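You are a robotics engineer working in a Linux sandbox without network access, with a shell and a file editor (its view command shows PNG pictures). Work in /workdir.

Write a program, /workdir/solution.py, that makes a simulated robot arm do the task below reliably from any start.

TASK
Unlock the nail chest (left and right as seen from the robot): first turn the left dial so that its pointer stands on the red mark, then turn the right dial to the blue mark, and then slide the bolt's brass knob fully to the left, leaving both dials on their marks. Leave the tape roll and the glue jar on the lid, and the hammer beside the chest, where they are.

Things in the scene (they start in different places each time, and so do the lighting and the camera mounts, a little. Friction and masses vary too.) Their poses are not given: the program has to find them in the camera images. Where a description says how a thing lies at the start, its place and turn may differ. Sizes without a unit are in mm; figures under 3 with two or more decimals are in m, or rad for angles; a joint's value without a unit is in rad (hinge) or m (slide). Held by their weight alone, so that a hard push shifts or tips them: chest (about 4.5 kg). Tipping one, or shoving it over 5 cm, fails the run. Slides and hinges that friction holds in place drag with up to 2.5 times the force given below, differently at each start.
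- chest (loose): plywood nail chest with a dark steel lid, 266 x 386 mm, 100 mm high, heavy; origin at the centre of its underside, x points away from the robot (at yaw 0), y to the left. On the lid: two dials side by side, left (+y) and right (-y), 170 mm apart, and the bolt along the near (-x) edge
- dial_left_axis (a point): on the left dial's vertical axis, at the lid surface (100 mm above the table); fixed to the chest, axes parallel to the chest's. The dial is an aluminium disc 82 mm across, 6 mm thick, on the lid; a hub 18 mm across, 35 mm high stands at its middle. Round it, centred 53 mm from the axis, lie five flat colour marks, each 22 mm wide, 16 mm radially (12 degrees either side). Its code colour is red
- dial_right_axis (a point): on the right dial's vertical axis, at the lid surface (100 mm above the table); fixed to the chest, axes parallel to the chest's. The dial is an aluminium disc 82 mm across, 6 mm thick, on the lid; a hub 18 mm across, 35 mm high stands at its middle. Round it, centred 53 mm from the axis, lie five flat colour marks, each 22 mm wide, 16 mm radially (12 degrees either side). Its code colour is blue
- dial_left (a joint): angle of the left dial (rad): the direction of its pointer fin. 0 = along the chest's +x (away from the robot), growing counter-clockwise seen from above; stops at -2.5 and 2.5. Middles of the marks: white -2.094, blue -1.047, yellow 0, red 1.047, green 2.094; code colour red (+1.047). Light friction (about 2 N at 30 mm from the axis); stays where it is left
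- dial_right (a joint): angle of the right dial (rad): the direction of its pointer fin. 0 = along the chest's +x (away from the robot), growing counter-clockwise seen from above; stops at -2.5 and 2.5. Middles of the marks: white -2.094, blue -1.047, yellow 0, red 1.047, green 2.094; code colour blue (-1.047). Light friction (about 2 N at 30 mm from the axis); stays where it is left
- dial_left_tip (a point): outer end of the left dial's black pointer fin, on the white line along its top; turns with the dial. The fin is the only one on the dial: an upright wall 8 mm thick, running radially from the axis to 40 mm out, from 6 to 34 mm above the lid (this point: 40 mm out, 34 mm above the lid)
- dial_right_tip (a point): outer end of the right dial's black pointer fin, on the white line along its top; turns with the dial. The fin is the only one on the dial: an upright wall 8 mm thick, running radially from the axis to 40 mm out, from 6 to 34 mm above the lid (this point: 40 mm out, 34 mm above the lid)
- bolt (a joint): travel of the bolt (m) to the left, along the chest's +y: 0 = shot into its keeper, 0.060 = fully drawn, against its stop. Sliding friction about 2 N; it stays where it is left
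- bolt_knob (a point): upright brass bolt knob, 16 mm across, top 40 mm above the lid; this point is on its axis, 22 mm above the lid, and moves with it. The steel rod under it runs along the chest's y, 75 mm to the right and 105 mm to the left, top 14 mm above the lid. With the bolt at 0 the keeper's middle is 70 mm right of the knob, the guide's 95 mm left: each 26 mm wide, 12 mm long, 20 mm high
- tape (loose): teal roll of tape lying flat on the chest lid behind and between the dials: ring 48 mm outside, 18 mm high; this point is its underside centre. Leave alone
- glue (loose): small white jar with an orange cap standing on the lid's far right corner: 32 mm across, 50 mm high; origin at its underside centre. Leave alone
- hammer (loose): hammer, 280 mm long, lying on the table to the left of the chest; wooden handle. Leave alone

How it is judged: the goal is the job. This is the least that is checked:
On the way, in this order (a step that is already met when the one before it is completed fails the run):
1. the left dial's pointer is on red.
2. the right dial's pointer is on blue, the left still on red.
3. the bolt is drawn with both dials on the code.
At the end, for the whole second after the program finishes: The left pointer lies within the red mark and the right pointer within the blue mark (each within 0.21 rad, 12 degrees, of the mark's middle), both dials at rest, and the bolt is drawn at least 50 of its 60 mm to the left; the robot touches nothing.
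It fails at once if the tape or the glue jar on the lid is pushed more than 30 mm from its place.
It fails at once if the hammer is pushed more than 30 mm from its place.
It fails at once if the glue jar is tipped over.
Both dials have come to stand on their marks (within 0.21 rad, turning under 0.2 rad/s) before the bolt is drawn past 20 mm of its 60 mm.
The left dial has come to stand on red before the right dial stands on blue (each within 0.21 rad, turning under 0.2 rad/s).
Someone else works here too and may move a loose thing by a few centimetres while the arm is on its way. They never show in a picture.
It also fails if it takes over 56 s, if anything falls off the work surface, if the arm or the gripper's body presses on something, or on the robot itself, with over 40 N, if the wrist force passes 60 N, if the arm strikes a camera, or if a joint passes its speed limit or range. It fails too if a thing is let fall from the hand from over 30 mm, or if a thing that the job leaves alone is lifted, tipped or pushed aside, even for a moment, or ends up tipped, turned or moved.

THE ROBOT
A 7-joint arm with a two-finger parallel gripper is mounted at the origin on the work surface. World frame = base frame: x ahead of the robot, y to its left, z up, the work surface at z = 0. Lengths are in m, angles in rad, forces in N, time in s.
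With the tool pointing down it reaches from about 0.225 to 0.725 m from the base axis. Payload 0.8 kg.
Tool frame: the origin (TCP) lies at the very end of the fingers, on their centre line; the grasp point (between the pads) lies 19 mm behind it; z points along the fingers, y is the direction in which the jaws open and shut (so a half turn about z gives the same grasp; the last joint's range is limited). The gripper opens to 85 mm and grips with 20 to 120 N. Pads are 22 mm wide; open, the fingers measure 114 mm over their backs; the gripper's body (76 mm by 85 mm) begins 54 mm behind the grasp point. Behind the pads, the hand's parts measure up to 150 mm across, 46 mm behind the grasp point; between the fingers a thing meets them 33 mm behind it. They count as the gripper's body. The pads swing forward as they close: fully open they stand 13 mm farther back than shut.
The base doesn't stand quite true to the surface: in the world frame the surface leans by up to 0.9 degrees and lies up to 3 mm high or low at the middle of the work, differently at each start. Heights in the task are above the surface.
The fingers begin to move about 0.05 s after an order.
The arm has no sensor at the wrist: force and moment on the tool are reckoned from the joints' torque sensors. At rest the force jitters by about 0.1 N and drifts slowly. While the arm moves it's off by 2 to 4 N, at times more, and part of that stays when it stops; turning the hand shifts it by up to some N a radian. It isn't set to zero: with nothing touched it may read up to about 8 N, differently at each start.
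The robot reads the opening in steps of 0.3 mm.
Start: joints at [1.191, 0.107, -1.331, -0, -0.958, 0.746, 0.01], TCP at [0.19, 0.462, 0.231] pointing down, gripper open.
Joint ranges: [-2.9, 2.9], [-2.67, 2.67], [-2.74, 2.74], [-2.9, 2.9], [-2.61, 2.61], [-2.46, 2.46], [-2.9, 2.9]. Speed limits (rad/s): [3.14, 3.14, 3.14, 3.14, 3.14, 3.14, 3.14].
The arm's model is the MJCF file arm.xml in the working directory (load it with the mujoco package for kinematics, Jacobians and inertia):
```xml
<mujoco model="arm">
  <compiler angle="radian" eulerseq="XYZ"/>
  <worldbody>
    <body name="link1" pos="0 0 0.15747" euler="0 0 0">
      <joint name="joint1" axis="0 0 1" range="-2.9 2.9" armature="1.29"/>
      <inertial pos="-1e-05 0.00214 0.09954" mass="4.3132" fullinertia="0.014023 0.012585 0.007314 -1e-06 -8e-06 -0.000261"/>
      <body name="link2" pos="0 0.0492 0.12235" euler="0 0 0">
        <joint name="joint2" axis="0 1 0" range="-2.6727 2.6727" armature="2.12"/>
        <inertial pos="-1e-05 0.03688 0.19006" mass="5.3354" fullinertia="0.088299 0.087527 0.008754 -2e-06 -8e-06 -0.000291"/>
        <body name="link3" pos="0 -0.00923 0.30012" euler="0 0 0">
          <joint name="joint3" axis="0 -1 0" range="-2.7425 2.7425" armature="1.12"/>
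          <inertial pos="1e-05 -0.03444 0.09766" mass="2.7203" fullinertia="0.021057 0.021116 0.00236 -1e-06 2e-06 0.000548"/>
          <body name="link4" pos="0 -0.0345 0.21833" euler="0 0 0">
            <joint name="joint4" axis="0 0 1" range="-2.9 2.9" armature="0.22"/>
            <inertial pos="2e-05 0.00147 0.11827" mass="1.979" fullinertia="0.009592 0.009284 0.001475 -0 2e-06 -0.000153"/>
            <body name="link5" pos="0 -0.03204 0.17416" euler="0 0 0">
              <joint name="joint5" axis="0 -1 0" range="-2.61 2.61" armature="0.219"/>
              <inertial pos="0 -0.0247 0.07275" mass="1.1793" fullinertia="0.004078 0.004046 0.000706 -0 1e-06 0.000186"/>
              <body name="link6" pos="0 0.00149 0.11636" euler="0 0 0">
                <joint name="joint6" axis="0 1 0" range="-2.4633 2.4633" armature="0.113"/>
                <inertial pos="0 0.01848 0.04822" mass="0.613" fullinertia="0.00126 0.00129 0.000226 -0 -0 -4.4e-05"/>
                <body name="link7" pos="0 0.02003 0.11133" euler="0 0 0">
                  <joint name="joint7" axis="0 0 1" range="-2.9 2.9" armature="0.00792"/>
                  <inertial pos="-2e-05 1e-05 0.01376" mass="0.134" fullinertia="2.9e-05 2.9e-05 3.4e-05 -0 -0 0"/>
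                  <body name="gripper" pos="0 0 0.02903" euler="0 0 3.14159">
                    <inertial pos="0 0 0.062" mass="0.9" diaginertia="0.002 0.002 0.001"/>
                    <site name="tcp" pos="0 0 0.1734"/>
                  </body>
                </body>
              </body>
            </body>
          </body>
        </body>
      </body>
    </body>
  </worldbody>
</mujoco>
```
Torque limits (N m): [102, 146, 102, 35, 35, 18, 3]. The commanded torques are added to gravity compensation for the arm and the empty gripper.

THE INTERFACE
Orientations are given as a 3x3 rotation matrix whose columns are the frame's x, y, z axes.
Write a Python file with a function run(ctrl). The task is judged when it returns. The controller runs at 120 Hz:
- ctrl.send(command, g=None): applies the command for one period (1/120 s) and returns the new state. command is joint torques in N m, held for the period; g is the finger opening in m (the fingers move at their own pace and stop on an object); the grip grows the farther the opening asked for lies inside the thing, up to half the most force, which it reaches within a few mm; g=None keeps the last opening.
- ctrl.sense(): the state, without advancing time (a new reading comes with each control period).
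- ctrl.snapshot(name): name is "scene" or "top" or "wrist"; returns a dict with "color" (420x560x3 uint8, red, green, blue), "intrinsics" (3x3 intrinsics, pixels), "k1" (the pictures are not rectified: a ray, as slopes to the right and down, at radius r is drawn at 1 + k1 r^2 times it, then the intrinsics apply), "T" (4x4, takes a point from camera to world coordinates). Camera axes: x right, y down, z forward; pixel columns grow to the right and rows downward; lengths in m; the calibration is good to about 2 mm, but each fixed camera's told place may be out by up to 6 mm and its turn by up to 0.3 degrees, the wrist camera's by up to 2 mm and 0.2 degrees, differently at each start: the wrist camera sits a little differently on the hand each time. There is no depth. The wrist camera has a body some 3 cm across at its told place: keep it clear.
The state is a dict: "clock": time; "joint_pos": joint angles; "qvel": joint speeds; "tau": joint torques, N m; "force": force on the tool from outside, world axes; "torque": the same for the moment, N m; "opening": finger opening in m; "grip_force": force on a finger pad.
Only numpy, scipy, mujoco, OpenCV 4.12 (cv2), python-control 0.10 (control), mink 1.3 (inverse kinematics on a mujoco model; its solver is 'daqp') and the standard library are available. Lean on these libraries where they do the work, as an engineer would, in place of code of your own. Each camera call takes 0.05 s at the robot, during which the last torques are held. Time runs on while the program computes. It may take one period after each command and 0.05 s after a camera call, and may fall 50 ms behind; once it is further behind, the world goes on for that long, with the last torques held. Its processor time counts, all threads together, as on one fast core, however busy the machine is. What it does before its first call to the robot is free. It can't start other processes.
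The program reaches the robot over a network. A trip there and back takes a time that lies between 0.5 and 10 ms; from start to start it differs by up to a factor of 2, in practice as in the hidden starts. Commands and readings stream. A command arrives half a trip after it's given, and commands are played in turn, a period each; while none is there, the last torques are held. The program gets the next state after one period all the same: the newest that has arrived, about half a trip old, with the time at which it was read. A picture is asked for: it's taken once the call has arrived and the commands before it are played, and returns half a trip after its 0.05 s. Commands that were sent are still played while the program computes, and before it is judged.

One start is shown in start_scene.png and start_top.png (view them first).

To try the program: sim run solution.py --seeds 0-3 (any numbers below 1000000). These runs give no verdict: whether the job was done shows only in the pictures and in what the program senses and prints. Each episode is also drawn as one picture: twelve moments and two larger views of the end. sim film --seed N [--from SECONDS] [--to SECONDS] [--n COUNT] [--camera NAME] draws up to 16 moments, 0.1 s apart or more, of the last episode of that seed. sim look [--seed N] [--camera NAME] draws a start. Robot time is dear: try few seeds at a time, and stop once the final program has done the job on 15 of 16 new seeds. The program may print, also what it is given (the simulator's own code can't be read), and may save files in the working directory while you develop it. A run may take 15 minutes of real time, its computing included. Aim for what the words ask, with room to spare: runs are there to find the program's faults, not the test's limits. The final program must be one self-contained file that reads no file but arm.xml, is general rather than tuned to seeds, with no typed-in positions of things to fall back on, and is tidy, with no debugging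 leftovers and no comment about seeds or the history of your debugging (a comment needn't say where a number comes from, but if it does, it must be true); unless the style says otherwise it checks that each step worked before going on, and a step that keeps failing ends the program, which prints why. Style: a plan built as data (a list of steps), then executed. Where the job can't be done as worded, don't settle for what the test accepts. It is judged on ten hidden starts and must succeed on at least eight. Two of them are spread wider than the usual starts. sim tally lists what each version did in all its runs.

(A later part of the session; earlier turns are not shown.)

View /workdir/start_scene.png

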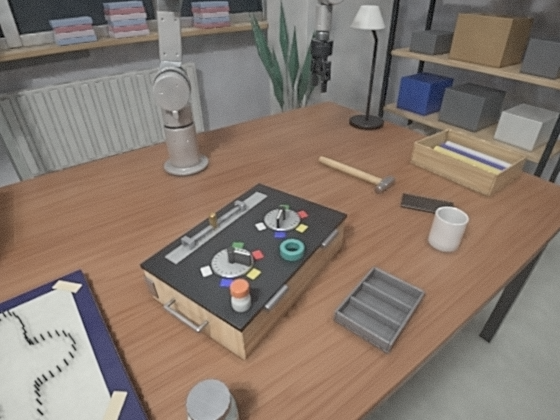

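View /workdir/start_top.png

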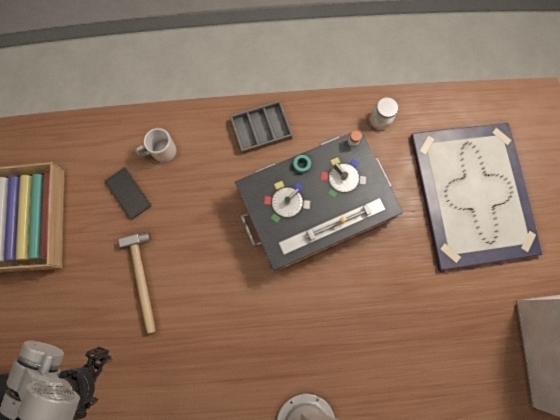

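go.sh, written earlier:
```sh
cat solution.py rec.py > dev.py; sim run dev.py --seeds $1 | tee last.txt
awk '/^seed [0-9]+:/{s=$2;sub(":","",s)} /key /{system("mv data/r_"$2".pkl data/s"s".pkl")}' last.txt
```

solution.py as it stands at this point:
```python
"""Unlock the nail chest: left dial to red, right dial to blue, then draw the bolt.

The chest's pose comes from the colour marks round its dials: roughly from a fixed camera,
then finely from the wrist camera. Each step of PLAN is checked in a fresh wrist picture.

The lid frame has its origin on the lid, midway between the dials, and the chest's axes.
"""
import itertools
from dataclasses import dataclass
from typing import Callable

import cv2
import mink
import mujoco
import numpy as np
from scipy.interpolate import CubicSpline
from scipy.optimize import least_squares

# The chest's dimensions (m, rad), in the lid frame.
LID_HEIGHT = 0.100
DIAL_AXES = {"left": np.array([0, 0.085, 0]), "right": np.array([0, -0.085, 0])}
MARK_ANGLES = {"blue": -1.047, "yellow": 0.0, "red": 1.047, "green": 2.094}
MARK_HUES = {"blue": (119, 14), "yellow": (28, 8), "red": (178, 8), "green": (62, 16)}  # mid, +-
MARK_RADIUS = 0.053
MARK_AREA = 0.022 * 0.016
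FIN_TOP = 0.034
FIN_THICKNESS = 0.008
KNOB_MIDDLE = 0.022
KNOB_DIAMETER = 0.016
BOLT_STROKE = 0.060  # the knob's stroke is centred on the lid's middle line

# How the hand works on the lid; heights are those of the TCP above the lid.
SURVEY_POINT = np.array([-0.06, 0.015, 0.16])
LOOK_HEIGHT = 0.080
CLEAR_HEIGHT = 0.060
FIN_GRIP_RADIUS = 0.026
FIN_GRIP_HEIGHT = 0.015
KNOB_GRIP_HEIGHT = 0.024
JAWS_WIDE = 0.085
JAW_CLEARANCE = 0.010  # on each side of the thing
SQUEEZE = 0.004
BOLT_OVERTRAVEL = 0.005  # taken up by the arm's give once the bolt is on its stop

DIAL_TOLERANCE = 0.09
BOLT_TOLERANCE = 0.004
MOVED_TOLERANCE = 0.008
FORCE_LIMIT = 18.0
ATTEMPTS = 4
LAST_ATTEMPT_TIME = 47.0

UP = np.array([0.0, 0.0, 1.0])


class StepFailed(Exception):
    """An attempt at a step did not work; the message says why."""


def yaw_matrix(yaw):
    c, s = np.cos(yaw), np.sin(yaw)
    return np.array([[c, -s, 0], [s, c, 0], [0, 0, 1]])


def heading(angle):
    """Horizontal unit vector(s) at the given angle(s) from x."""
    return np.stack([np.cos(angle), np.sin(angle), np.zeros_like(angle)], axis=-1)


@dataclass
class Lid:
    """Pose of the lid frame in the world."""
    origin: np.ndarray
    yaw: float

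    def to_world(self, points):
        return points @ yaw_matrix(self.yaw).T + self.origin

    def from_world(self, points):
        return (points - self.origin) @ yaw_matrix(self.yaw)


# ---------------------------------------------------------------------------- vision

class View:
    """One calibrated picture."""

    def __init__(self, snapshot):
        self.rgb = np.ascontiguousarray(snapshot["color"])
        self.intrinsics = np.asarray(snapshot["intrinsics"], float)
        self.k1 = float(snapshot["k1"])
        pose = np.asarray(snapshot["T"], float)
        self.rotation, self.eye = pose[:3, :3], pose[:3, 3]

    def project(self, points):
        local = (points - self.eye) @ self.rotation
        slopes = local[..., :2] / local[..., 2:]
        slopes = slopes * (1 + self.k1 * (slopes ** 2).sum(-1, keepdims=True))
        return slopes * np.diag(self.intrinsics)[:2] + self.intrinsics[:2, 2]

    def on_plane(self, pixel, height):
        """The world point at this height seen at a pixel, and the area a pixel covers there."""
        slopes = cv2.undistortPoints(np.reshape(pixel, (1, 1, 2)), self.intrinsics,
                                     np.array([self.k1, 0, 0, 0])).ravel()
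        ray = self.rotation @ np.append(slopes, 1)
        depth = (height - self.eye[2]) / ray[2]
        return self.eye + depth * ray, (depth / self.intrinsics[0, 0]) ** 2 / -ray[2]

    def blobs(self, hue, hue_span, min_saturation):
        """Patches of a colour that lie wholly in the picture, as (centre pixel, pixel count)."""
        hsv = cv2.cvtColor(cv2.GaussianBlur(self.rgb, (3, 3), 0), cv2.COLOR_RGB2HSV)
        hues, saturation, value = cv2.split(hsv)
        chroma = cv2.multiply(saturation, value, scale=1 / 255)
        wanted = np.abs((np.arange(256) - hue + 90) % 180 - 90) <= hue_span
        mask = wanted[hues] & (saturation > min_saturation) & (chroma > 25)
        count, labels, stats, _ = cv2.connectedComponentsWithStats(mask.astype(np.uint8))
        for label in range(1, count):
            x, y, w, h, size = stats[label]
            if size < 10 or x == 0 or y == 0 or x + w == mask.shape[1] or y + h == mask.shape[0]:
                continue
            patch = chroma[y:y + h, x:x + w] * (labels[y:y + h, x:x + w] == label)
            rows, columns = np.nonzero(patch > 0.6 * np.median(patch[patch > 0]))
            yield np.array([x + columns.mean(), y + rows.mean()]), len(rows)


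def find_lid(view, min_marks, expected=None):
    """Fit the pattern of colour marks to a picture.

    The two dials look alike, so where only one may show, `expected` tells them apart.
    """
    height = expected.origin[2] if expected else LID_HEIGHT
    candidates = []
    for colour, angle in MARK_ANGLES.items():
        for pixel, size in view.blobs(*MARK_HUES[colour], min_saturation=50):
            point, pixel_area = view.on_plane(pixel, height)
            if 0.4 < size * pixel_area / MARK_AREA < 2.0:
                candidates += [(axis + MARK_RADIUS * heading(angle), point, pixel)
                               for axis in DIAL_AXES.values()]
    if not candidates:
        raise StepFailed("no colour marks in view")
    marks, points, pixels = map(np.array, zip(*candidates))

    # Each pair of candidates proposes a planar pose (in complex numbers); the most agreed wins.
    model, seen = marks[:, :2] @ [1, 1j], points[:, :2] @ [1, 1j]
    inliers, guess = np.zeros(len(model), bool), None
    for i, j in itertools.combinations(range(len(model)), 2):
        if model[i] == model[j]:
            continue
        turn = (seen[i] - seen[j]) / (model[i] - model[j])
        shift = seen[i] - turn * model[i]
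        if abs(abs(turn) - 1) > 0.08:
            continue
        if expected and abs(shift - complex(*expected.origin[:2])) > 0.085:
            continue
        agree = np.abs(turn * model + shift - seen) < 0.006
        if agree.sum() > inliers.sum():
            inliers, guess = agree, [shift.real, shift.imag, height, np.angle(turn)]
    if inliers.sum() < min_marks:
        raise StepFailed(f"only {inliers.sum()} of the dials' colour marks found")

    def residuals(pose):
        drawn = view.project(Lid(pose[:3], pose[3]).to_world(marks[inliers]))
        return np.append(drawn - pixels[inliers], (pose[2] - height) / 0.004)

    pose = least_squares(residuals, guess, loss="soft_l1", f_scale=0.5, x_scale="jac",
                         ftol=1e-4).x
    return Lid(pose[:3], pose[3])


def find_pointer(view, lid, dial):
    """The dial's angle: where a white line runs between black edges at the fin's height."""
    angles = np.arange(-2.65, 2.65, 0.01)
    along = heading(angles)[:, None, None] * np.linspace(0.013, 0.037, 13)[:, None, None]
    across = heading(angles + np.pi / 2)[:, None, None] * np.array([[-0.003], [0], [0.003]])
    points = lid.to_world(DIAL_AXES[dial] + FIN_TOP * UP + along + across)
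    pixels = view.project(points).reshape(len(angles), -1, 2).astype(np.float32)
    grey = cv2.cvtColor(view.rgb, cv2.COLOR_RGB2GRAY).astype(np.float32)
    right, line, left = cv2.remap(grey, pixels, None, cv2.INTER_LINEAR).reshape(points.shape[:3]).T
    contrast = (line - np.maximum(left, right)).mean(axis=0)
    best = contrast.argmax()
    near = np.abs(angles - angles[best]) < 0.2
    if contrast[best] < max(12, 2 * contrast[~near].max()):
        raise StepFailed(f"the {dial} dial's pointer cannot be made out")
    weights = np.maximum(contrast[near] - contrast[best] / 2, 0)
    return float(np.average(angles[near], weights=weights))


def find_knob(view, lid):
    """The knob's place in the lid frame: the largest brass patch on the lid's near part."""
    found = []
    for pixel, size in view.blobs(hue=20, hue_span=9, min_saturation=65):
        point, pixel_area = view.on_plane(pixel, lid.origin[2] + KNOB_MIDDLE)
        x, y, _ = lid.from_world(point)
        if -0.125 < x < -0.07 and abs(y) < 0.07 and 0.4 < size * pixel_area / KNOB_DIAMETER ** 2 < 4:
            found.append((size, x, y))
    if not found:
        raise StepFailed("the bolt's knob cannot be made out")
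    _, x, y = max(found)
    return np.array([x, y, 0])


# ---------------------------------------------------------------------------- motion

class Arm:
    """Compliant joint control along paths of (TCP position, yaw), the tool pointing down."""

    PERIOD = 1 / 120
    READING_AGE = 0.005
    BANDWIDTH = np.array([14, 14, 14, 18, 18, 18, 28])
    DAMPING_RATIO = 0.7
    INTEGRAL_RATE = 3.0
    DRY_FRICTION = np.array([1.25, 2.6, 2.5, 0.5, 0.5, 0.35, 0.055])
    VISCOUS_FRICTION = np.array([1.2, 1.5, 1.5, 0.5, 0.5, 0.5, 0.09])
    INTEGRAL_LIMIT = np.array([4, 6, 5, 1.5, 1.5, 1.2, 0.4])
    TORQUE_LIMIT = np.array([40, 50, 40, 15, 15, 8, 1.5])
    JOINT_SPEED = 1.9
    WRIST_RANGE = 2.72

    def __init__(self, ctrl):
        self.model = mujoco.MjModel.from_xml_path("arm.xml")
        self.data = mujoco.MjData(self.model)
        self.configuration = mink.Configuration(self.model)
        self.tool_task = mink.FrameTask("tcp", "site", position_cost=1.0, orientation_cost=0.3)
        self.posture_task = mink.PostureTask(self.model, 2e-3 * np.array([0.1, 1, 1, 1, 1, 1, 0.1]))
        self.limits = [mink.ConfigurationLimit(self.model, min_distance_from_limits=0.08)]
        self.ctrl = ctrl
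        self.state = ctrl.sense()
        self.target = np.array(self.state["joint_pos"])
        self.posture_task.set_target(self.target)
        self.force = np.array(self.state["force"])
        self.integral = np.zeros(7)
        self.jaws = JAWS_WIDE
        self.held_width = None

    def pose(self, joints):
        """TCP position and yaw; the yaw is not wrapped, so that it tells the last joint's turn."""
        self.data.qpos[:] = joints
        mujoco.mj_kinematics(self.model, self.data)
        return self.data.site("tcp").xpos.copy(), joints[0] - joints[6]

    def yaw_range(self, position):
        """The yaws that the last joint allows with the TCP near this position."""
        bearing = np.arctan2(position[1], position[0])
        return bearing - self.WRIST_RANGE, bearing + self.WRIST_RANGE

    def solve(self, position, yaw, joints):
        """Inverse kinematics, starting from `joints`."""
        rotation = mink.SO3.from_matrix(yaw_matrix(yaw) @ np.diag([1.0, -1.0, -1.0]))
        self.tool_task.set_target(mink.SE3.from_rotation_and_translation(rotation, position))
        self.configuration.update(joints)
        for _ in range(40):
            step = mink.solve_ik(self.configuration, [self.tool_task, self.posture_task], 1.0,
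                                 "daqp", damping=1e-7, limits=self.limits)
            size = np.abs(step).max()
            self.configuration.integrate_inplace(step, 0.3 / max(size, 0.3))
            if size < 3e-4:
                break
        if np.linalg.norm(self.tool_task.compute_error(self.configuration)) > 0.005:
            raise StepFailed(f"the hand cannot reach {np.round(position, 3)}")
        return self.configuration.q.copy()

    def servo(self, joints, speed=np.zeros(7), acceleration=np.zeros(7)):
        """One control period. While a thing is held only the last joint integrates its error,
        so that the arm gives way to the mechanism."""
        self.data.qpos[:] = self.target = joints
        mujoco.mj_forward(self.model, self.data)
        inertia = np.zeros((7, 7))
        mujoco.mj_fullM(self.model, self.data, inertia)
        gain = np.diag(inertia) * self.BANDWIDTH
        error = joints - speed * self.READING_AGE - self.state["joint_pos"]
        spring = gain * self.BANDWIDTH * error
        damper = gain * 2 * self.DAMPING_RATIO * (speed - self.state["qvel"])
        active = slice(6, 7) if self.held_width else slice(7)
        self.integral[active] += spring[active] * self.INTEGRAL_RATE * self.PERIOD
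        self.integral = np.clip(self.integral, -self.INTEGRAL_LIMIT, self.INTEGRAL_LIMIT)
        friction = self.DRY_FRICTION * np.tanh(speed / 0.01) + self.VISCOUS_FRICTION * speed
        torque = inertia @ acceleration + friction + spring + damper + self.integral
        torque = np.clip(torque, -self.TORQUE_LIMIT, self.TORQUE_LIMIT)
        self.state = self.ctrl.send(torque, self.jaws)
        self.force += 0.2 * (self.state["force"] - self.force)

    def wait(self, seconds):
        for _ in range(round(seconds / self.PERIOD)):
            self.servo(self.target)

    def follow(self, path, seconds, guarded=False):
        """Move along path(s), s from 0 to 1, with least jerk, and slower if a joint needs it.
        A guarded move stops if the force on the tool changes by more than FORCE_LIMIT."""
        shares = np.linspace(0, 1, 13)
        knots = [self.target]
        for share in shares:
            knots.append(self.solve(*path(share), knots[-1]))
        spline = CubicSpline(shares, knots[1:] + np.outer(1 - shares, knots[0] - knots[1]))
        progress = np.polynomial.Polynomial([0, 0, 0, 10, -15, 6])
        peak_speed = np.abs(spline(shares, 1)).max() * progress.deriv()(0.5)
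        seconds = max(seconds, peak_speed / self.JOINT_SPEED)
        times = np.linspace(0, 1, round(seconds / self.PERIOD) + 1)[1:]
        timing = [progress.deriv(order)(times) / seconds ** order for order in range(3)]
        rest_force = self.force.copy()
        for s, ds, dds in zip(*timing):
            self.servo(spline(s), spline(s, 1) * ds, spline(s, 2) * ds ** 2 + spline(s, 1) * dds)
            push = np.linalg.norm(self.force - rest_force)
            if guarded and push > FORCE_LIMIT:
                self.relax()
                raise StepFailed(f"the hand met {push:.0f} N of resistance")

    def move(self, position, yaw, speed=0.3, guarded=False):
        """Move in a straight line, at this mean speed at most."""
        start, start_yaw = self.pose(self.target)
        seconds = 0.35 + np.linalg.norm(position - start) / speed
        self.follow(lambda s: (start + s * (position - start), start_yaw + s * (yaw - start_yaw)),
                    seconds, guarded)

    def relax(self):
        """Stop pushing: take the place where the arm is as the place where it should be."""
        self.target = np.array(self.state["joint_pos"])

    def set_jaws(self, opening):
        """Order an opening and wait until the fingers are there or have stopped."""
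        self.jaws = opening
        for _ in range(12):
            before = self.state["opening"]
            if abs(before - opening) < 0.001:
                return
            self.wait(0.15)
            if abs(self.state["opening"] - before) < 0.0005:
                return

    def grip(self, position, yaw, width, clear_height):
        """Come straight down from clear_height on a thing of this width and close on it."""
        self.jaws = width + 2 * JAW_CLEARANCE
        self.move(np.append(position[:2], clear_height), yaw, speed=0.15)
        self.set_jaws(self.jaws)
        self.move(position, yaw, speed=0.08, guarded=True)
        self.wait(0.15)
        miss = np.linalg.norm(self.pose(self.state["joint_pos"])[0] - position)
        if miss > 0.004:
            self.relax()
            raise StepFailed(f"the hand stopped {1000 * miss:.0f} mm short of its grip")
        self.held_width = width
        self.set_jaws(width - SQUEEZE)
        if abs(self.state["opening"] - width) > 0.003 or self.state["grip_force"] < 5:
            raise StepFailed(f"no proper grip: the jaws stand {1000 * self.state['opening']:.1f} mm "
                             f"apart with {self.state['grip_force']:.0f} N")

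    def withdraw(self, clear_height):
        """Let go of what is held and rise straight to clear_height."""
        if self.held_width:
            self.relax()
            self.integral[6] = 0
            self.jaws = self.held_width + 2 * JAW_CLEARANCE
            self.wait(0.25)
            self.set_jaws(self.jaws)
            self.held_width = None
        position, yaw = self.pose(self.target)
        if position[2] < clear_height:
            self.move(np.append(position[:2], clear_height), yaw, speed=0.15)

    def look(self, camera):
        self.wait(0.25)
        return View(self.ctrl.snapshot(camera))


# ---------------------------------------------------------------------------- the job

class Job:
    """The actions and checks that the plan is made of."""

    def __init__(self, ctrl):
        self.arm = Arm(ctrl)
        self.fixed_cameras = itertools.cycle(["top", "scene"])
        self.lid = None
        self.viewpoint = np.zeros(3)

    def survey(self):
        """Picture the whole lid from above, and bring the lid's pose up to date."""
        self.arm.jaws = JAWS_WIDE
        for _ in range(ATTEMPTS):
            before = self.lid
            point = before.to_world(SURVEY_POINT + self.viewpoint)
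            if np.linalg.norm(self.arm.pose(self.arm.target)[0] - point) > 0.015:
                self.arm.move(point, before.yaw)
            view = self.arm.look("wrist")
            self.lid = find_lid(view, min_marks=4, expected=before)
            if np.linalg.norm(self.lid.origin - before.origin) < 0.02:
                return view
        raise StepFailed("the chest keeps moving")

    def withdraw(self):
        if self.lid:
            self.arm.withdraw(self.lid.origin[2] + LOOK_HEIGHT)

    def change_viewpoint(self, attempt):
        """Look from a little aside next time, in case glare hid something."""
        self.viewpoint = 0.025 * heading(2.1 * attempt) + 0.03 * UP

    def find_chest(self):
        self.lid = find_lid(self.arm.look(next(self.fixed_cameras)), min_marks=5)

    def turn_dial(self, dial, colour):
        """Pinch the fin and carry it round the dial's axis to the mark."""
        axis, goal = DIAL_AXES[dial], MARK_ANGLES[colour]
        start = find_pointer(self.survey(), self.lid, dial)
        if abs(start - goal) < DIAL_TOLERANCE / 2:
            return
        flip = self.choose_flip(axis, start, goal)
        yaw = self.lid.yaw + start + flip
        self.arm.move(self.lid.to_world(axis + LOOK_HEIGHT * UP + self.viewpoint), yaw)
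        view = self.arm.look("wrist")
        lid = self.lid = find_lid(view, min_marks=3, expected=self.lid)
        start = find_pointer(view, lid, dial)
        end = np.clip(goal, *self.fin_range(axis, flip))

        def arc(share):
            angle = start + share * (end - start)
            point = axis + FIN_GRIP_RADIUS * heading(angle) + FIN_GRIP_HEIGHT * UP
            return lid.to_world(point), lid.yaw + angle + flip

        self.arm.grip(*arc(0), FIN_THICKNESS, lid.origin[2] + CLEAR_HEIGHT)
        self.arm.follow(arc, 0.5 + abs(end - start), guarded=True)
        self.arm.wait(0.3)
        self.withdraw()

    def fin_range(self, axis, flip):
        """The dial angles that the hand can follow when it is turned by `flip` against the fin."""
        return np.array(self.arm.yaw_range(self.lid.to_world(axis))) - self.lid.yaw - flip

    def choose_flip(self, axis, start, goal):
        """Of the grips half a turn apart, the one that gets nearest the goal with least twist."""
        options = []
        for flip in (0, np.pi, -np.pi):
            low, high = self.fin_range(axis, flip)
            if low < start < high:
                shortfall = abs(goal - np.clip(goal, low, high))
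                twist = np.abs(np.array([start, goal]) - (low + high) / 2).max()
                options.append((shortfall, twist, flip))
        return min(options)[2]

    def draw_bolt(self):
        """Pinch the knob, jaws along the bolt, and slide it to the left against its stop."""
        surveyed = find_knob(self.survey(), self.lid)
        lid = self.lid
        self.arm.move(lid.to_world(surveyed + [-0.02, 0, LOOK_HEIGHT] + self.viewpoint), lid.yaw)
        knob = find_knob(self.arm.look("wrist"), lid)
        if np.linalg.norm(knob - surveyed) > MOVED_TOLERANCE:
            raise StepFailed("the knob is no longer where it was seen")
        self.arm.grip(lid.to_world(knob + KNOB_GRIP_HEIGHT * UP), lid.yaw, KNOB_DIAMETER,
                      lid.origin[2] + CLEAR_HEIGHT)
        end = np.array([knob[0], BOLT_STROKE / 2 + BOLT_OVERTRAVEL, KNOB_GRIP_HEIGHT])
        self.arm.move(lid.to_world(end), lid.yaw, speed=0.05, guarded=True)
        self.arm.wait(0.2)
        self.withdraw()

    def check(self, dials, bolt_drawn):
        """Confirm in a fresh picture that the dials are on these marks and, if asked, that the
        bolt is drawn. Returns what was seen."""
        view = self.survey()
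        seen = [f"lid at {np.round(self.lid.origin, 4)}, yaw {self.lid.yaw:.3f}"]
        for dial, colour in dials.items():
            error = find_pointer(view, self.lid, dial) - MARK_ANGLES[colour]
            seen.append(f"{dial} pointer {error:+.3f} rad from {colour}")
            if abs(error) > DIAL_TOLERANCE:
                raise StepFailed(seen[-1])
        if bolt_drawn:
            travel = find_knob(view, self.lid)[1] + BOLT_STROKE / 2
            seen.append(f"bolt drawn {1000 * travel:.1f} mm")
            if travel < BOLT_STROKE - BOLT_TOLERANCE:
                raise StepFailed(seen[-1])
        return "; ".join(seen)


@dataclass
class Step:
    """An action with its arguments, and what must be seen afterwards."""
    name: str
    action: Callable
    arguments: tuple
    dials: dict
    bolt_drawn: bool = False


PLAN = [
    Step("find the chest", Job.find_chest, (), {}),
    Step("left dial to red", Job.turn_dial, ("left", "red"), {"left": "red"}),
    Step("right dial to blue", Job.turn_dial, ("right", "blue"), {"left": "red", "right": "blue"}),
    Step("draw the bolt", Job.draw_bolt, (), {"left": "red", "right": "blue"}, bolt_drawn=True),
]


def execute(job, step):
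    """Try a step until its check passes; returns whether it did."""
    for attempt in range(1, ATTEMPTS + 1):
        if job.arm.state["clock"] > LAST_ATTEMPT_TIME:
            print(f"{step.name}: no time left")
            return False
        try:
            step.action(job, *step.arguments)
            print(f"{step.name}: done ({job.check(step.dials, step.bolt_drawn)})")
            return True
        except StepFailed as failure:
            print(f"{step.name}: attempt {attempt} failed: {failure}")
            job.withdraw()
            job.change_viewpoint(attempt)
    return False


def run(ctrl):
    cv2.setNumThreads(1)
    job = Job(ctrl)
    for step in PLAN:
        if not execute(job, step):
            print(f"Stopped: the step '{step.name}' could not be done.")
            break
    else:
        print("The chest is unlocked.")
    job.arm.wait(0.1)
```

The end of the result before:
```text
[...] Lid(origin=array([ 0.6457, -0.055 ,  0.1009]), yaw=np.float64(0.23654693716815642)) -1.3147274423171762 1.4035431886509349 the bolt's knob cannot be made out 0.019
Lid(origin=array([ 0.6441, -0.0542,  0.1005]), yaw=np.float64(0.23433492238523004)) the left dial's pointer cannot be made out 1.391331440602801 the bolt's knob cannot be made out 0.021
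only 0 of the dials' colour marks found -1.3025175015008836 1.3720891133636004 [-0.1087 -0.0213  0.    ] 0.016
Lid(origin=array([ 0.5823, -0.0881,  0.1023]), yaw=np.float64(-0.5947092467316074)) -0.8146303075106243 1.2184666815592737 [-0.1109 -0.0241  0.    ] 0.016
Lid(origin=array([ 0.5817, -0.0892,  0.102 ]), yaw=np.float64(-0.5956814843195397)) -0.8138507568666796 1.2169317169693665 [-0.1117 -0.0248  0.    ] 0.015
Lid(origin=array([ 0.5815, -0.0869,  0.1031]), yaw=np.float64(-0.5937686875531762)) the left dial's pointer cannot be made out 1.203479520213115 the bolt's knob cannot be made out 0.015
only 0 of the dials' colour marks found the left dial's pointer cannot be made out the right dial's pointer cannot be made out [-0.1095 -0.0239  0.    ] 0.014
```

```bash
cd /workdir; sed -i 's/^KNOB_MIDDLE = 0.022/KNOB_MIDDLE = 0.027  # of the part that stands above the rod/' solution.py; bash go.sh 3-4
```

```text
seed 3: ran (35.88 s)
  peaks (forces smoothed over 0.04 s; joint_speed as a share of its limit): {'wrist_N': 6.02, 'joint_speed': 0.6}
  printed:
    find the chest: done (lid at [ 0.6451 -0.0539  0.1009], yaw 0.236)
    left dial to red: done (lid at [ 0.6452 -0.0538  0.1011], yaw 0.235; left pointer +0.014 rad from red)
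    right dial to blue: done (lid at [ 0.6452 -0.0539  0.1014], yaw 0.236; left pointer +0.010 rad from red; right pointer -0.010 rad from blue)
    draw the bolt: attempt 1 failed: no proper grip: the jaws stand 12.9 mm apart with 50 N
    draw the bolt: done (lid at [ 0.6452 -0.0538  0.1013], yaw 0.236; left pointer +0.011 rad from red; right pointer -0.011 rad from blue; bolt drawn 60.1 mm)
    The chest is unlocked.
    key 38726
seed 4: ran (29.17 s)
  peaks (forces smoothed over 0.04 s; joint_speed as a share of its limit): {'wrist_N': 5.39, 'joint_speed': 0.6}
  printed:
    find the chest: done (lid at [ 0.5823 -0.0881  0.1025], yaw -0.594)
    left dial to red: done (lid at [ 0.5824 -0.0881  0.1029], yaw -0.596; left pointer -0.013 rad from red)
    right dial to blue: done (lid at [ 0.5824 -0.0882  0.1033], yaw -0.594; left pointer -0.019 rad from red; right pointer +0.020 rad from blue)
    draw the bolt: done (lid at [ 0.5824 -0.0882  0.1033], yaw -0.594; left pointer -0.018 rad from red; right pointer +0.021 rad from blue; bolt drawn 60.3 mm)
    The chest is unlocked.
    key 52508
seed 3 drawn, picture: /workdir/pics/film_9_3.png
seed 4 drawn, picture: /workdir/pics/film_9_4.png
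2 run
```

```bash
cd /workdir; cat > pl.py <<'E'
import pickle,sys,numpy as np,mujoco
import matplotlib;matplotlib.use('Agg');import matplotlib.pyplot as P
m=mujoco.MjModel.from_xml_path('arm.xml');d=mujoco.MjData(m)
def fk(q): d.qpos[:]=q;mujoco.mj_kinematics(m,d);return d.site_xpos[0].copy()
n=len(sys.argv)-1;f,ax=P.subplots(6,n,figsize=(19,14),squeeze=False)
for a,s in zip(ax.T,sys.argv[1:]):
    S,L=pickle.load(open(f'data/s{s}.pkl','rb'));t=L[:,0]
    p=np.array([fk(q) for q in L[:,1:8]]);r=np.array([fk(q) for q in L[:,28:35]])
    a[0].plot(t,p[:,2]);a[1].plot(t,1e3*(p-r));a[1].set_ylim(-7,7);a[2].plot(t,L[:,22:25]);a[3].plot(t,1e3*L[:,[25,27]]);a[3].set_ylim(0,40);a[4].plot(t,L[:,26]);a[5].plot(t,L[:,7]-L[:,34])
    for x,l in zip(a,'z err force opening grip q7err'.split()):x.grid();x.set_ylabel(l)
    print(np.sort(np.diff(t))[-14:])
P.tight_layout();P.savefig('n.png')
E
python3 pl.py 3 4
```

View /workdir/n.png

View /workdir/pics/film_9_3.png

```text
[0.0084 0.0583 0.0583 0.0584 0.0584 0.0584 0.0584 0.0584 0.0584 0.0666
 0.0667 0.0667 0.0667 0.0667]
[0.0084 0.0084 0.0084 0.0583 0.0583 0.0583 0.0583 0.0583 0.0583 0.0584
 0.0666 0.0667 0.0667 0.0667]
```

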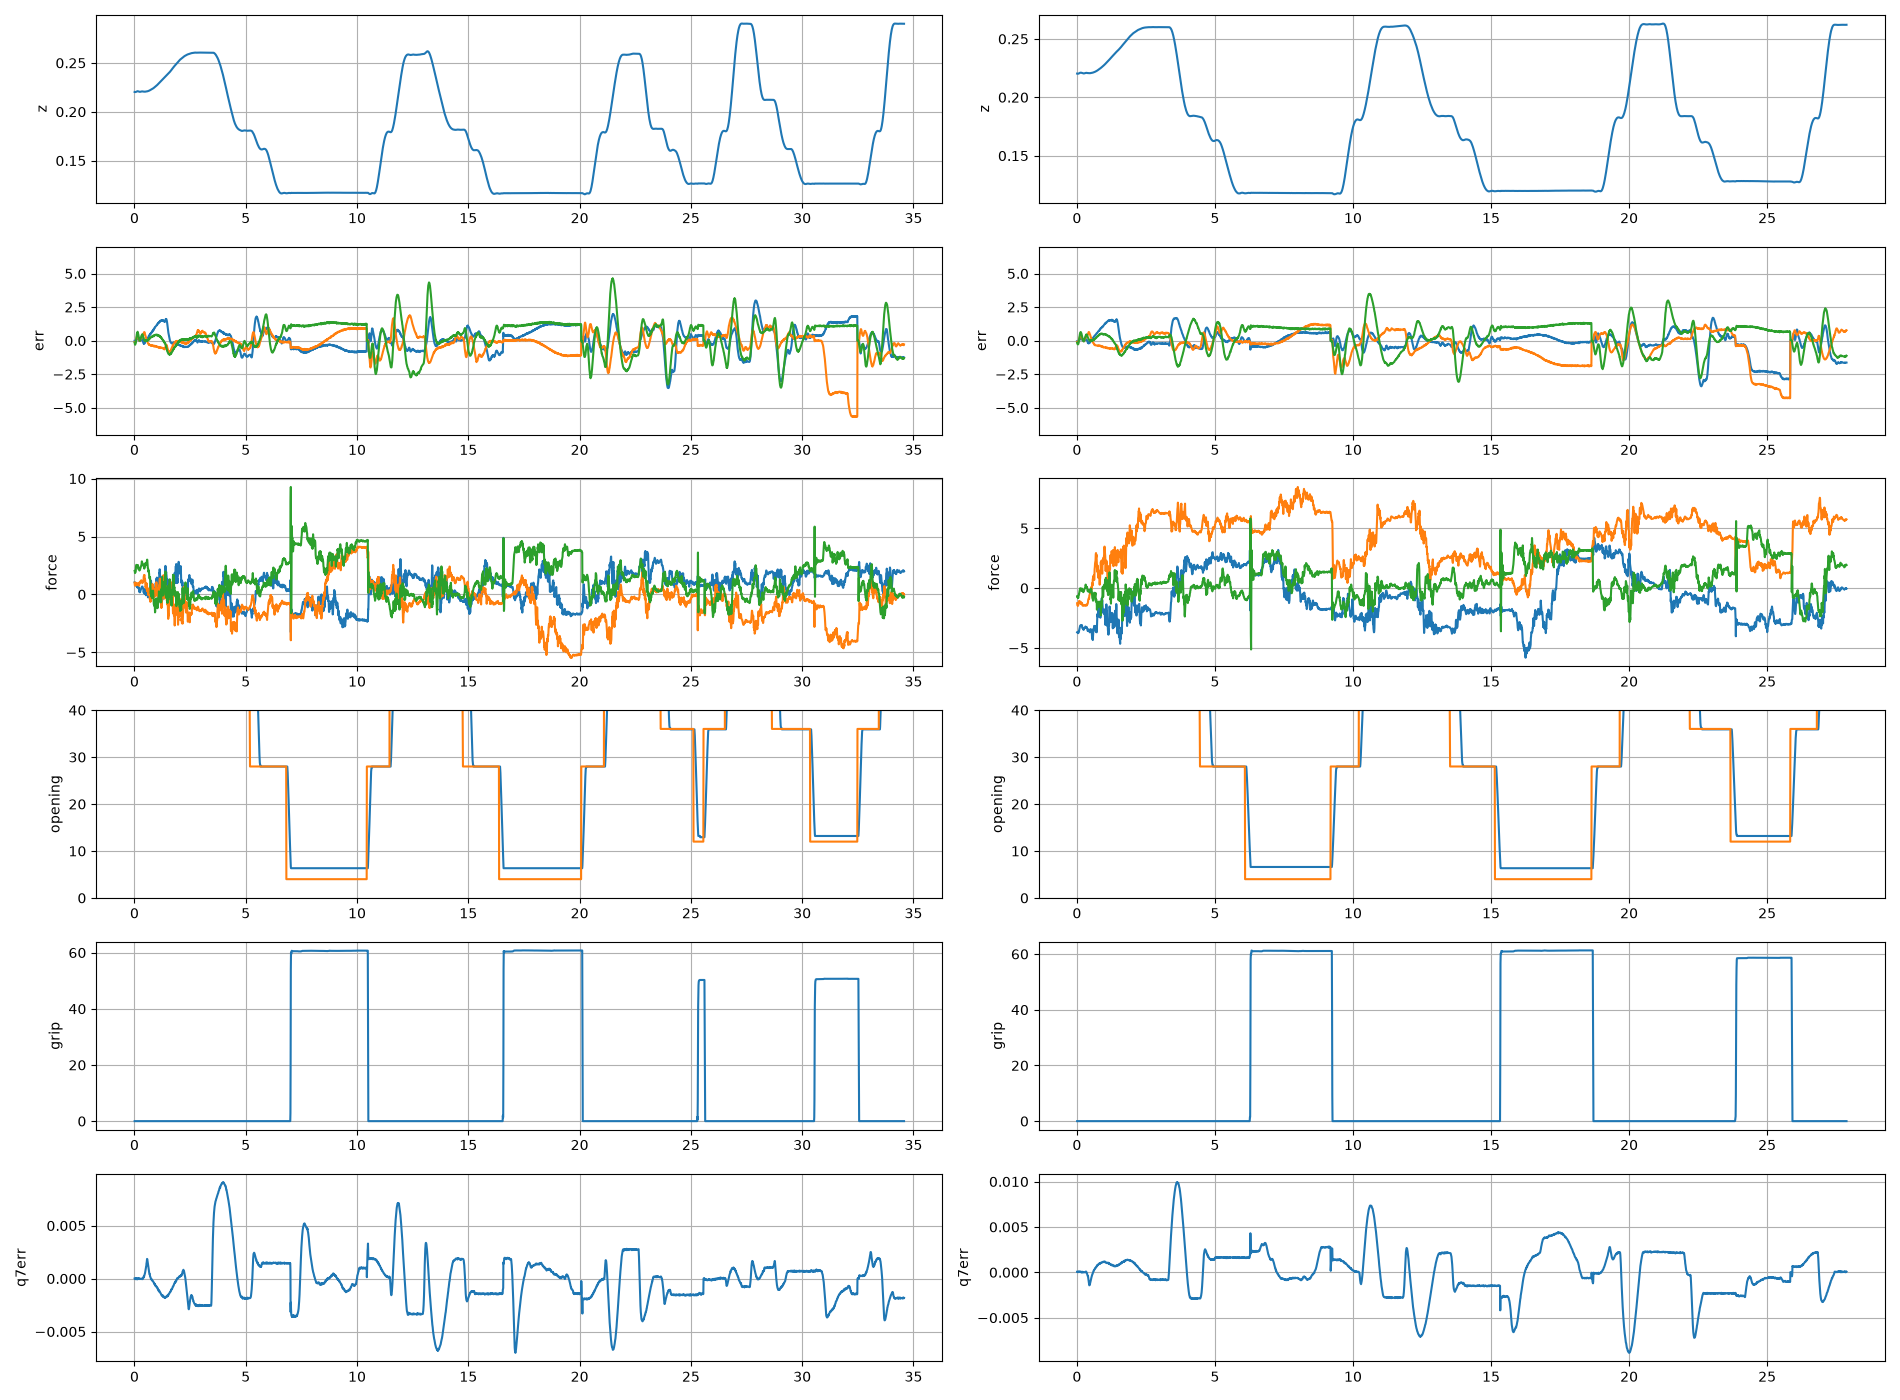

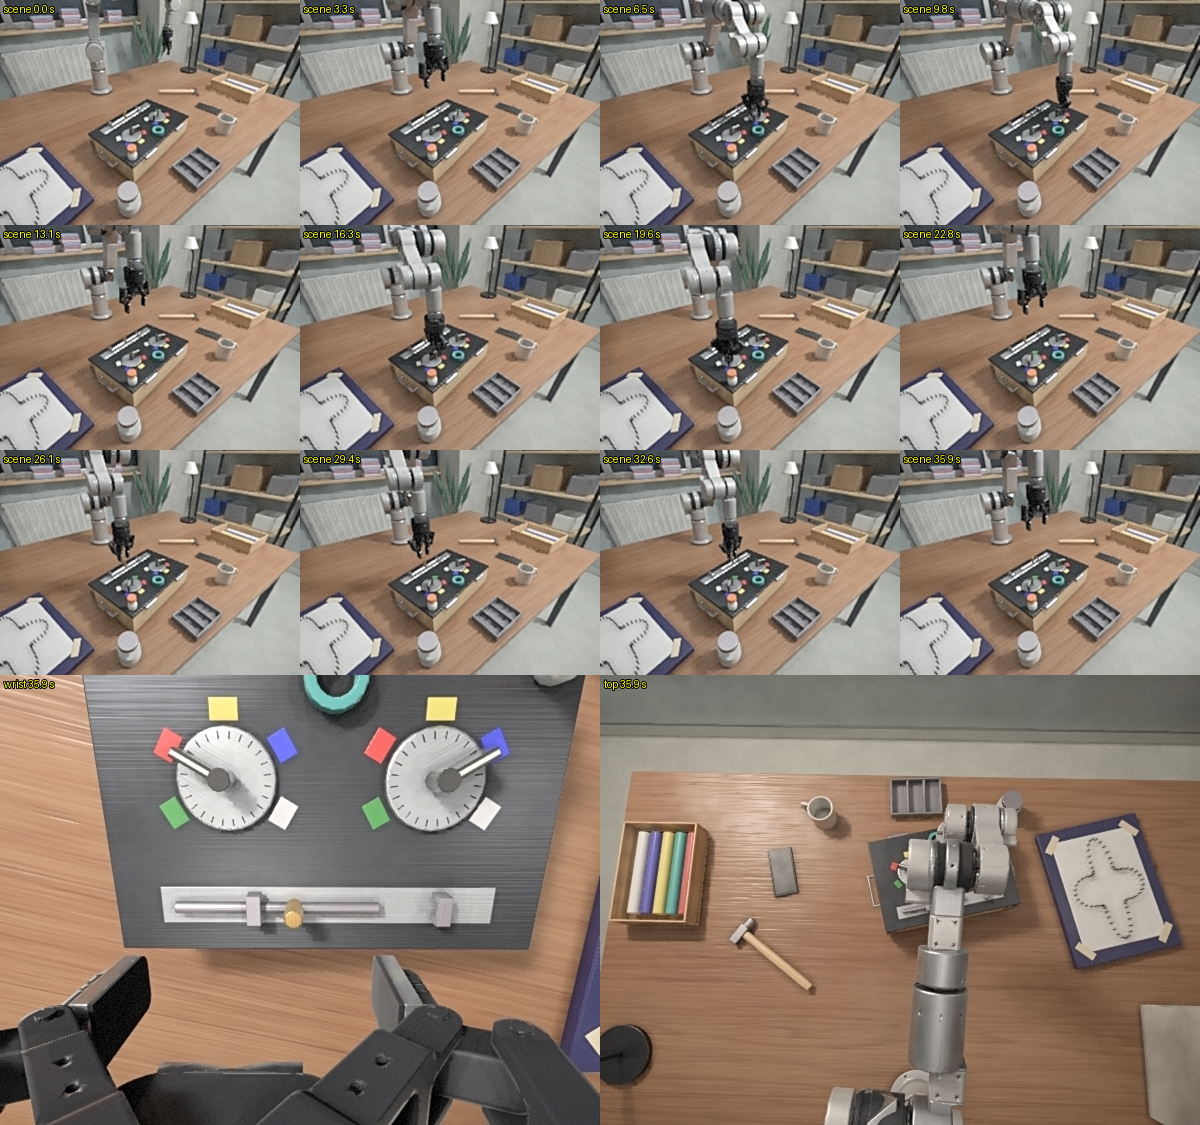

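```bash
cd /workdir; python3 - <<'E'
s=open('solution.py').read()
def R(a,b):
    global s
    assert s.count(a)==1,a
    s=s.replace(a,b)
R('''abs(self.state["opening"] - width) > 0.003 or self.state["grip_force"] < 5''','''self.state["opening"] > width + 0.003 or self.state["grip_force"] < 10''')
R('BOLT_OVERTRAVEL = 0.005','BOLT_OVERTRAVEL = 0.009')
R('KNOB_GRIP_HEIGHT = 0.024','KNOB_GRIP_HEIGHT = 0.025')
R('DIAL_TOLERANCE = 0.09\n','SET_TOLERANCE = 0.09  # for a pointer just set; a mark reaches 0.21 to each side\nKEPT_TOLERANCE = 0.14  # for a pointer set in an earlier step\n')
R('DIAL_TOLERANCE / 2','SET_TOLERANCE / 2')
R('for dial, colour in dials.items():','for dial, colour, tolerance in pointers:')
R('abs(error) > DIAL_TOLERANCE','abs(error) > tolerance')
R('def check(self, dials, bolt_drawn)','def check(self, pointers, bolt_drawn)')
R('that the dials are on these marks and, if asked, that the\n        bolt','that the pointers are on these marks and, if asked, that\n        the bolt')
R('    dials: dict\n','    pointers: list  # of (dial, colour, tolerance)\n')
R('step.dials','step.pointers')
a=s.index('PLAN = [');b=s.index('def execute')
s=s[:a]+'''PLAN = [
    Step("find the chest", Job.find_chest, (), []),
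    Step("left dial to red", Job.turn_dial, ("left", "red"),
         [("left", "red", SET_TOLERANCE)]),
    Step("right dial to blue", Job.turn_dial, ("right", "blue"),
         [("left", "red", KEPT_TOLERANCE), ("right", "blue", SET_TOLERANCE)]),
    Step("draw the bolt", Job.draw_bolt, (),
         [("left", "red", KEPT_TOLERANCE), ("right", "blue", KEPT_TOLERANCE)], bolt_drawn=True),
]


'''+s[b:]
open('solution.py','w').write(s)
E
cat > an.py <<'E'
from solution import *
import pickle,sys
np.set_printoptions(precision=4,suppress=True,linewidth=200)
def T(f,*a,**k):
    try: return f(*a,**k)
    except StepFailed as e: return np.nan
for sd in sys.argv[1:]:
    S,L=pickle.load(open(f'data/s{sd}.pkl','rb'));lid=None;print('seed',sd,'q7',L[:,7].min().round(2),L[:,7].max().round(2))
    for n,t,s in S:
        v=View(s);k=max([k for k in range(2,9) if isinstance(T(find_lid,v,k,lid),Lid)]+[0])
        if k>2: lid=find_lid(v,3,lid)
        print(f'  {n:5} {t:5.1f} marks {k}',lid.origin,'%.3f L %.2f R %.2f'%(lid.yaw,T(find_pointer,v,lid,'left'),T(find_pointer,v,lid,'right')),T(find_knob,v,lid))
E
bash go.sh 10-14; python3 an.py 10 11 12 13 14
```

```text
seed 10: ran (29.34 s)
  peaks (forces smoothed over 0.04 s; joint_speed as a share of its limit): {'wrist_N': 7.6, 'joint_speed': 0.6}
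  printed:
    find the chest: done (lid at [ 0.6081 -0.0629  0.1005], yaw -0.163)
    left dial to red: done (lid at [ 0.6081 -0.0629  0.1009], yaw -0.163; left pointer -0.028 rad from red)
    right dial to blue: done (lid at [ 0.6081 -0.0631  0.1016], yaw -0.162; left pointer -0.030 rad from red; right pointer +0.029 rad from blue)
    draw the bolt: done (lid at [ 0.6081 -0.0631  0.1017], yaw -0.162; left pointer -0.031 rad from red; right pointer +0.031 rad from blue; bolt drawn 59.4 mm)
    The chest is unlocked.
    key 25802
seed 11: ran (26.57 s)
  peaks (forces smoothed over 0.04 s; joint_speed as a share of its limit): {'wrist_N': 7.24, 'joint_speed': 0.6}
  printed:
    find the chest: done (lid at [0.558  0.0359 0.0981], yaw -0.535)
    left dial to red: done (lid at [0.5581 0.036  0.0984], yaw -0.536; left pointer -0.002 rad from red)
    right dial to blue: done (lid at [0.5581 0.0359 0.0986], yaw -0.535; left pointer -0.004 rad from red; right pointer +0.000 rad from blue)
    draw the bolt: done (lid at [0.5581 0.0359 0.0987], yaw -0.536; left pointer -0.002 rad from red; right pointer +0.001 rad from blue; bolt drawn 59.9 mm)
    The chest is unlocked.
    key 40286
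seed 12: ran (32.51 s)
  peaks (forces smoothed over 0.04 s; joint_speed as a share of its limit): {'wrist_N': 6.59, 'joint_speed': 0.6}
  printed:
    find the chest: done (lid at [0.6462 0.1755 0.1036], yaw 0.142)
    left dial to red: done (lid at [0.6462 0.1755 0.1038], yaw 0.141; left pointer +0.018 rad from red)
    right dial to blue: done (lid at [0.6463 0.1754 0.104 ], yaw 0.143; left pointer +0.015 rad from red; right pointer +0.002 rad from blue)
    draw the bolt: done (lid at [0.6463 0.1754 0.104 ], yaw 0.143; left pointer +0.014 rad from red; right pointer +0.002 rad from blue; bolt drawn 60.3 mm)
    The chest is unlocked.
    key 9862
seed 13: ran (26.76 s)
  peaks (forces smoothed over 0.04 s; joint_speed as a share of its limit): {'wrist_N': 7.41, 'joint_speed': 0.59}
  printed:
    find the chest: done (lid at [0.5589 0.0633 0.102 ], yaw 0.012)
    left dial to red: done (lid at [0.559  0.0634 0.1024], yaw 0.011; left pointer -0.009 rad from red)
    right dial to blue: done (lid at [0.559  0.0633 0.1026], yaw 0.012; left pointer -0.017 rad from red; right pointer +0.013 rad from blue)
    draw the bolt: done (lid at [0.559  0.0634 0.1028], yaw 0.011; left pointer -0.013 rad from red; right pointer +0.015 rad from blue; bolt drawn 59.7 mm)
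    The chest is unlocked.
    key 48475
seed 14: ran (26.62 s)
  peaks (forces smoothed over 0.04 s; joint_speed as a share of its limit): {'wrist_N': 7.2, 'joint_speed': 0.59}
  printed:
    find the chest: done (lid at [ 0.5444 -0.1188  0.1025], yaw 0.235)
    left dial to red: done (lid at [ 0.5444 -0.1187  0.1028], yaw 0.234; left pointer +0.003 rad from red)
    right dial to blue: done (lid at [ 0.5445 -0.1188  0.103 ], yaw 0.235; left pointer -0.001 rad from red; right pointer +0.000 rad from blue)
    draw the bolt: done (lid at [ 0.5445 -0.1188  0.1031], yaw 0.235; left pointer -0.002 rad from red; right pointer +0.000 rad from blue; bolt drawn 60.1 mm)
    The chest is unlocked.
    key 43930
seed 10 drawn, picture: /workdir/pics/film_14_10.png
seed 11 drawn, picture: /workdir/pics/film_14_11.png
seed 12 drawn, picture: /workdir/pics/film_14_12.png
seed 13 drawn, picture: /workdir/pics/film_14_13.png
seed 14 drawn, picture: /workdir/pics/film_14_14.png
5 run
seed 10 q7 -0.81 1.86
  top     0.2 marks 8 [ 0.6077 -0.0663  0.0998] -0.168 L -1.66 R 0.20 [-0.1076 -0.026   0.    ]
  wrist   3.0 marks 8 [ 0.6081 -0.0629  0.1005] -0.163 L -1.66 R 0.19 [-0.1083 -0.0258  0.    ]
  wrist   3.3 marks 8 [ 0.6081 -0.063   0.1006] -0.163 L -1.66 R 0.19 [-0.1084 -0.0258  0.    ]
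  wrist   5.3 marks 4 [ 0.6099 -0.0656  0.1013] -0.164 L -1.65 R nan nan
  wrist  13.1 marks 8 [ 0.6081 -0.0629  0.1009] -0.163 L 1.02 R 0.19 [-0.1083 -0.026   0.    ]
  wrist  13.4 marks 8 [ 0.6081 -0.0629  0.1009] -0.163 L 1.02 R 0.19 [-0.1083 -0.026   0.    ]
  wrist  14.6 marks 5 [ 0.6075 -0.0634  0.1006] -0.161 L nan R 0.18 [-0.1005 -0.0266  0.    ]
  wrist  20.9 marks 8 [ 0.6081 -0.0631  0.1016] -0.162 L 1.02 R -1.02 [-0.1079 -0.0256  0.    ]
  wrist  21.2 marks 8 [ 0.6081 -0.0631  0.1017] -0.162 L 1.01 R -1.02 [-0.1077 -0.0256  0.    ]
  wrist  22.2 marks 0 [ 0.6081 -0.0631  0.1017] -0.162 L nan R nan [-0.1098 -0.0252  0.    ]
  wrist  27.9 marks 8 [ 0.6081 -0.0631  0.1017] -0.162 L 1.02 R -1.02 [-0.1074  0.0294  0.    ]
seed 11 q7 -0.31 1.47
  top     0.2 marks 7 [0.5521 0.0352 0.0998] -0.533 L -0.38 R 0.11 [-0.1077 -0.0171  0.    ]
  wrist   2.6 marks 8 [0.558  0.0359 0.0981] -0.535 L -0.39 R 0.10 [-0.1081 -0.0189  0.    ]
  wrist   2.9 marks 8 [0.558  0.0359 0.0981] -0.535 L -0.38 R 0.10 [-0.1082 -0.0189  0.    ]
  wrist   3.9 marks 7 [0.5583 0.0364 0.0981] -0.536 L -0.37 R 0.11 [-0.0984 -0.0161  0.    ]
  wrist  10.6 marks 8 [0.5581 0.036  0.0984] -0.536 L 1.04 R 0.10 [-0.1078 -0.0191  0.    ]
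  wrist  10.9 marks 8 [0.5581 0.0359 0.0985] -0.537 L 1.05 R 0.10 [-0.1077 -0.0191  0.    ]
  wrist  12.0 marks 5 [0.558  0.0362 0.0977] -0.535 L nan R 0.10 [-0.0981 -0.0218  0.    ]
  wrist  18.2 marks 8 [0.5581 0.0359 0.0986] -0.535 L 1.04 R -1.05 [-0.1077 -0.0189  0.    ]
  wrist  18.5 marks 8 [0.5581 0.0359 0.0986] -0.535 L 1.04 R -1.05 [-0.1076 -0.0189  0.    ]
  wrist  19.6 marks 0 [0.5581 0.0359 0.0986] -0.535 L nan R nan [-0.1096 -0.0186  0.    ]
  wrist  25.1 marks 8 [0.5581 0.0359 0.0987] -0.536 L 1.05 R -1.05 [-0.1074  0.0299  0.    ]
seed 12 q7 -1.87 2.22
  top     0.2 marks 8 [0.6464 0.1768 0.1   ] 0.142 L -1.98 R 1.88 [-0.1094 -0.0271  0.    ]
  wrist   2.5 marks 8 [0.6462 0.1755 0.1036] 0.142 L -1.97 R 1.87 [-0.1074 -0.028   0.    ]
  wrist   2.8 marks 8 [0.6462 0.1754 0.1037] 0.143 L -1.96 R 1.87 [-0.1074 -0.0278  0.    ]
  wrist   5.2 marks 5 [0.6457 0.1727 0.1033] 0.145 L -1.98 R nan nan
  wrist  13.3 marks 8 [0.6462 0.1755 0.1038] 0.141 L 1.06 R 1.88 [-0.1073 -0.028   0.    ]
  wrist  13.6 marks 8 [0.6462 0.1755 0.1039] 0.141 L 1.06 R 1.88 [-0.1073 -0.028   0.    ]
  wrist  16.0 marks 5 [0.6436 0.1751 0.1042] 0.144 L nan R 1.87 [-0.1069 -0.0278  0.    ]
  wrist  24.0 marks 8 [0.6463 0.1754 0.104 ] 0.143 L 1.06 R -1.05 [-0.1074 -0.0277  0.    ]
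  wrist  24.3 marks 8 [0.6463 0.1754 0.104 ] 0.143 L 1.06 R -1.04 [-0.1074 -0.0278  0.    ]
  wrist  25.3 marks 0 [0.6463 0.1754 0.104 ] 0.143 L nan R nan [-0.1091 -0.028   0.    ]
  wrist  31.1 marks 8 [0.6463 0.1754 0.104 ] 0.143 L 1.06 R -1.04 [-0.1072  0.0303  0.    ]
seed 13 q7 -0.76 0.96
  top     0.2 marks 8 [0.5628 0.0667 0.1004] 0.013 L -0.21 R 0.37 [-0.1085 -0.0309  0.    ]
  wrist   2.5 marks 7 [0.5589 0.0633 0.102 ] 0.012 L -0.24 R 0.37 [-0.1078 -0.0293  0.    ]
  wrist   2.9 marks 7 [0.5589 0.0633 0.1021] 0.012 L -0.24 R 0.37 [-0.1078 -0.0294  0.    ]
  wrist   3.9 marks 7 [0.5584 0.0632 0.1022] 0.014 L -0.24 R 0.39 [-0.0919 -0.023   0.    ]
  wrist  10.3 marks 7 [0.559  0.0634 0.1024] 0.011 L 1.04 R 0.37 [-0.108  -0.0296  0.    ]
  wrist  10.6 marks 7 [0.559  0.0634 0.1025] 0.010 L 1.04 R 0.37 [-0.108  -0.0296  0.    ]
  wrist  11.7 marks 5 [0.5586 0.0637 0.102 ] 0.015 L nan R 0.36 [-0.1146 -0.0315  0.    ]
  wrist  18.2 marks 7 [0.559  0.0633 0.1026] 0.012 L 1.03 R -1.03 [-0.1079 -0.0292  0.    ]
  wrist  18.5 marks 7 [0.559  0.0634 0.1027] 0.012 L 1.03 R -1.03 [-0.1079 -0.0293  0.    ]
  wrist  19.6 marks 0 [0.559  0.0634 0.1027] 0.012 L nan R nan [-0.1103 -0.0285  0.    ]
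  wrist  25.3 marks 7 [0.559  0.0634 0.1028] 0.011 L 1.03 R -1.03 [-0.1079  0.0297  0.    ]
seed 14 q7 -1.29 0.46
  top     0.2 marks 8 [ 0.5432 -0.1143  0.1007] 0.238 L nan R nan [-0.1095 -0.02    0.    ]
  wrist   3.0 marks 8 [ 0.5444 -0.1188  0.1025] 0.235 L -0.19 R 0.01 [-0.1076 -0.0197  0.    ]
  wrist   3.4 marks 8 [ 0.5444 -0.1188  0.1026] 0.235 L -0.19 R 0.01 [-0.1076 -0.0198  0.    ]
  wrist   4.4 marks 7 [ 0.5443 -0.119   0.1023] 0.233 L -0.18 R -0.01 nan
  wrist  10.7 marks 8 [ 0.5444 -0.1187  0.1028] 0.234 L 1.05 R 0.01 [-0.1075 -0.0199  0.    ]
  wrist  11.0 marks 8 [ 0.5444 -0.1187  0.1029] 0.233 L 1.05 R 0.01 [-0.1074 -0.02    0.    ]
  wrist  12.1 marks 5 [ 0.5443 -0.1188  0.1027] 0.234 L nan R 0.00 [-0.0895 -0.0269  0.    ]
  wrist  18.3 marks 8 [ 0.5445 -0.1188  0.103 ] 0.235 L 1.05 R -1.05 [-0.1074 -0.0197  0.    ]
  wrist  18.6 marks 8 [ 0.5445 -0.1188  0.1031] 0.235 L 1.05 R -1.04 [-0.1073 -0.0197  0.    ]
  wrist  19.6 marks 0 [ 0.5445 -0.1188  0.1031] 0.235 L nan R nan [-0.1088 -0.02    0.    ]
  wrist  25.2 marks 8 [ 0.5445 -0.1188  0.1031] 0.235 L 1.05 R -1.05 [-0.1073  0.0301  0.    ]
```

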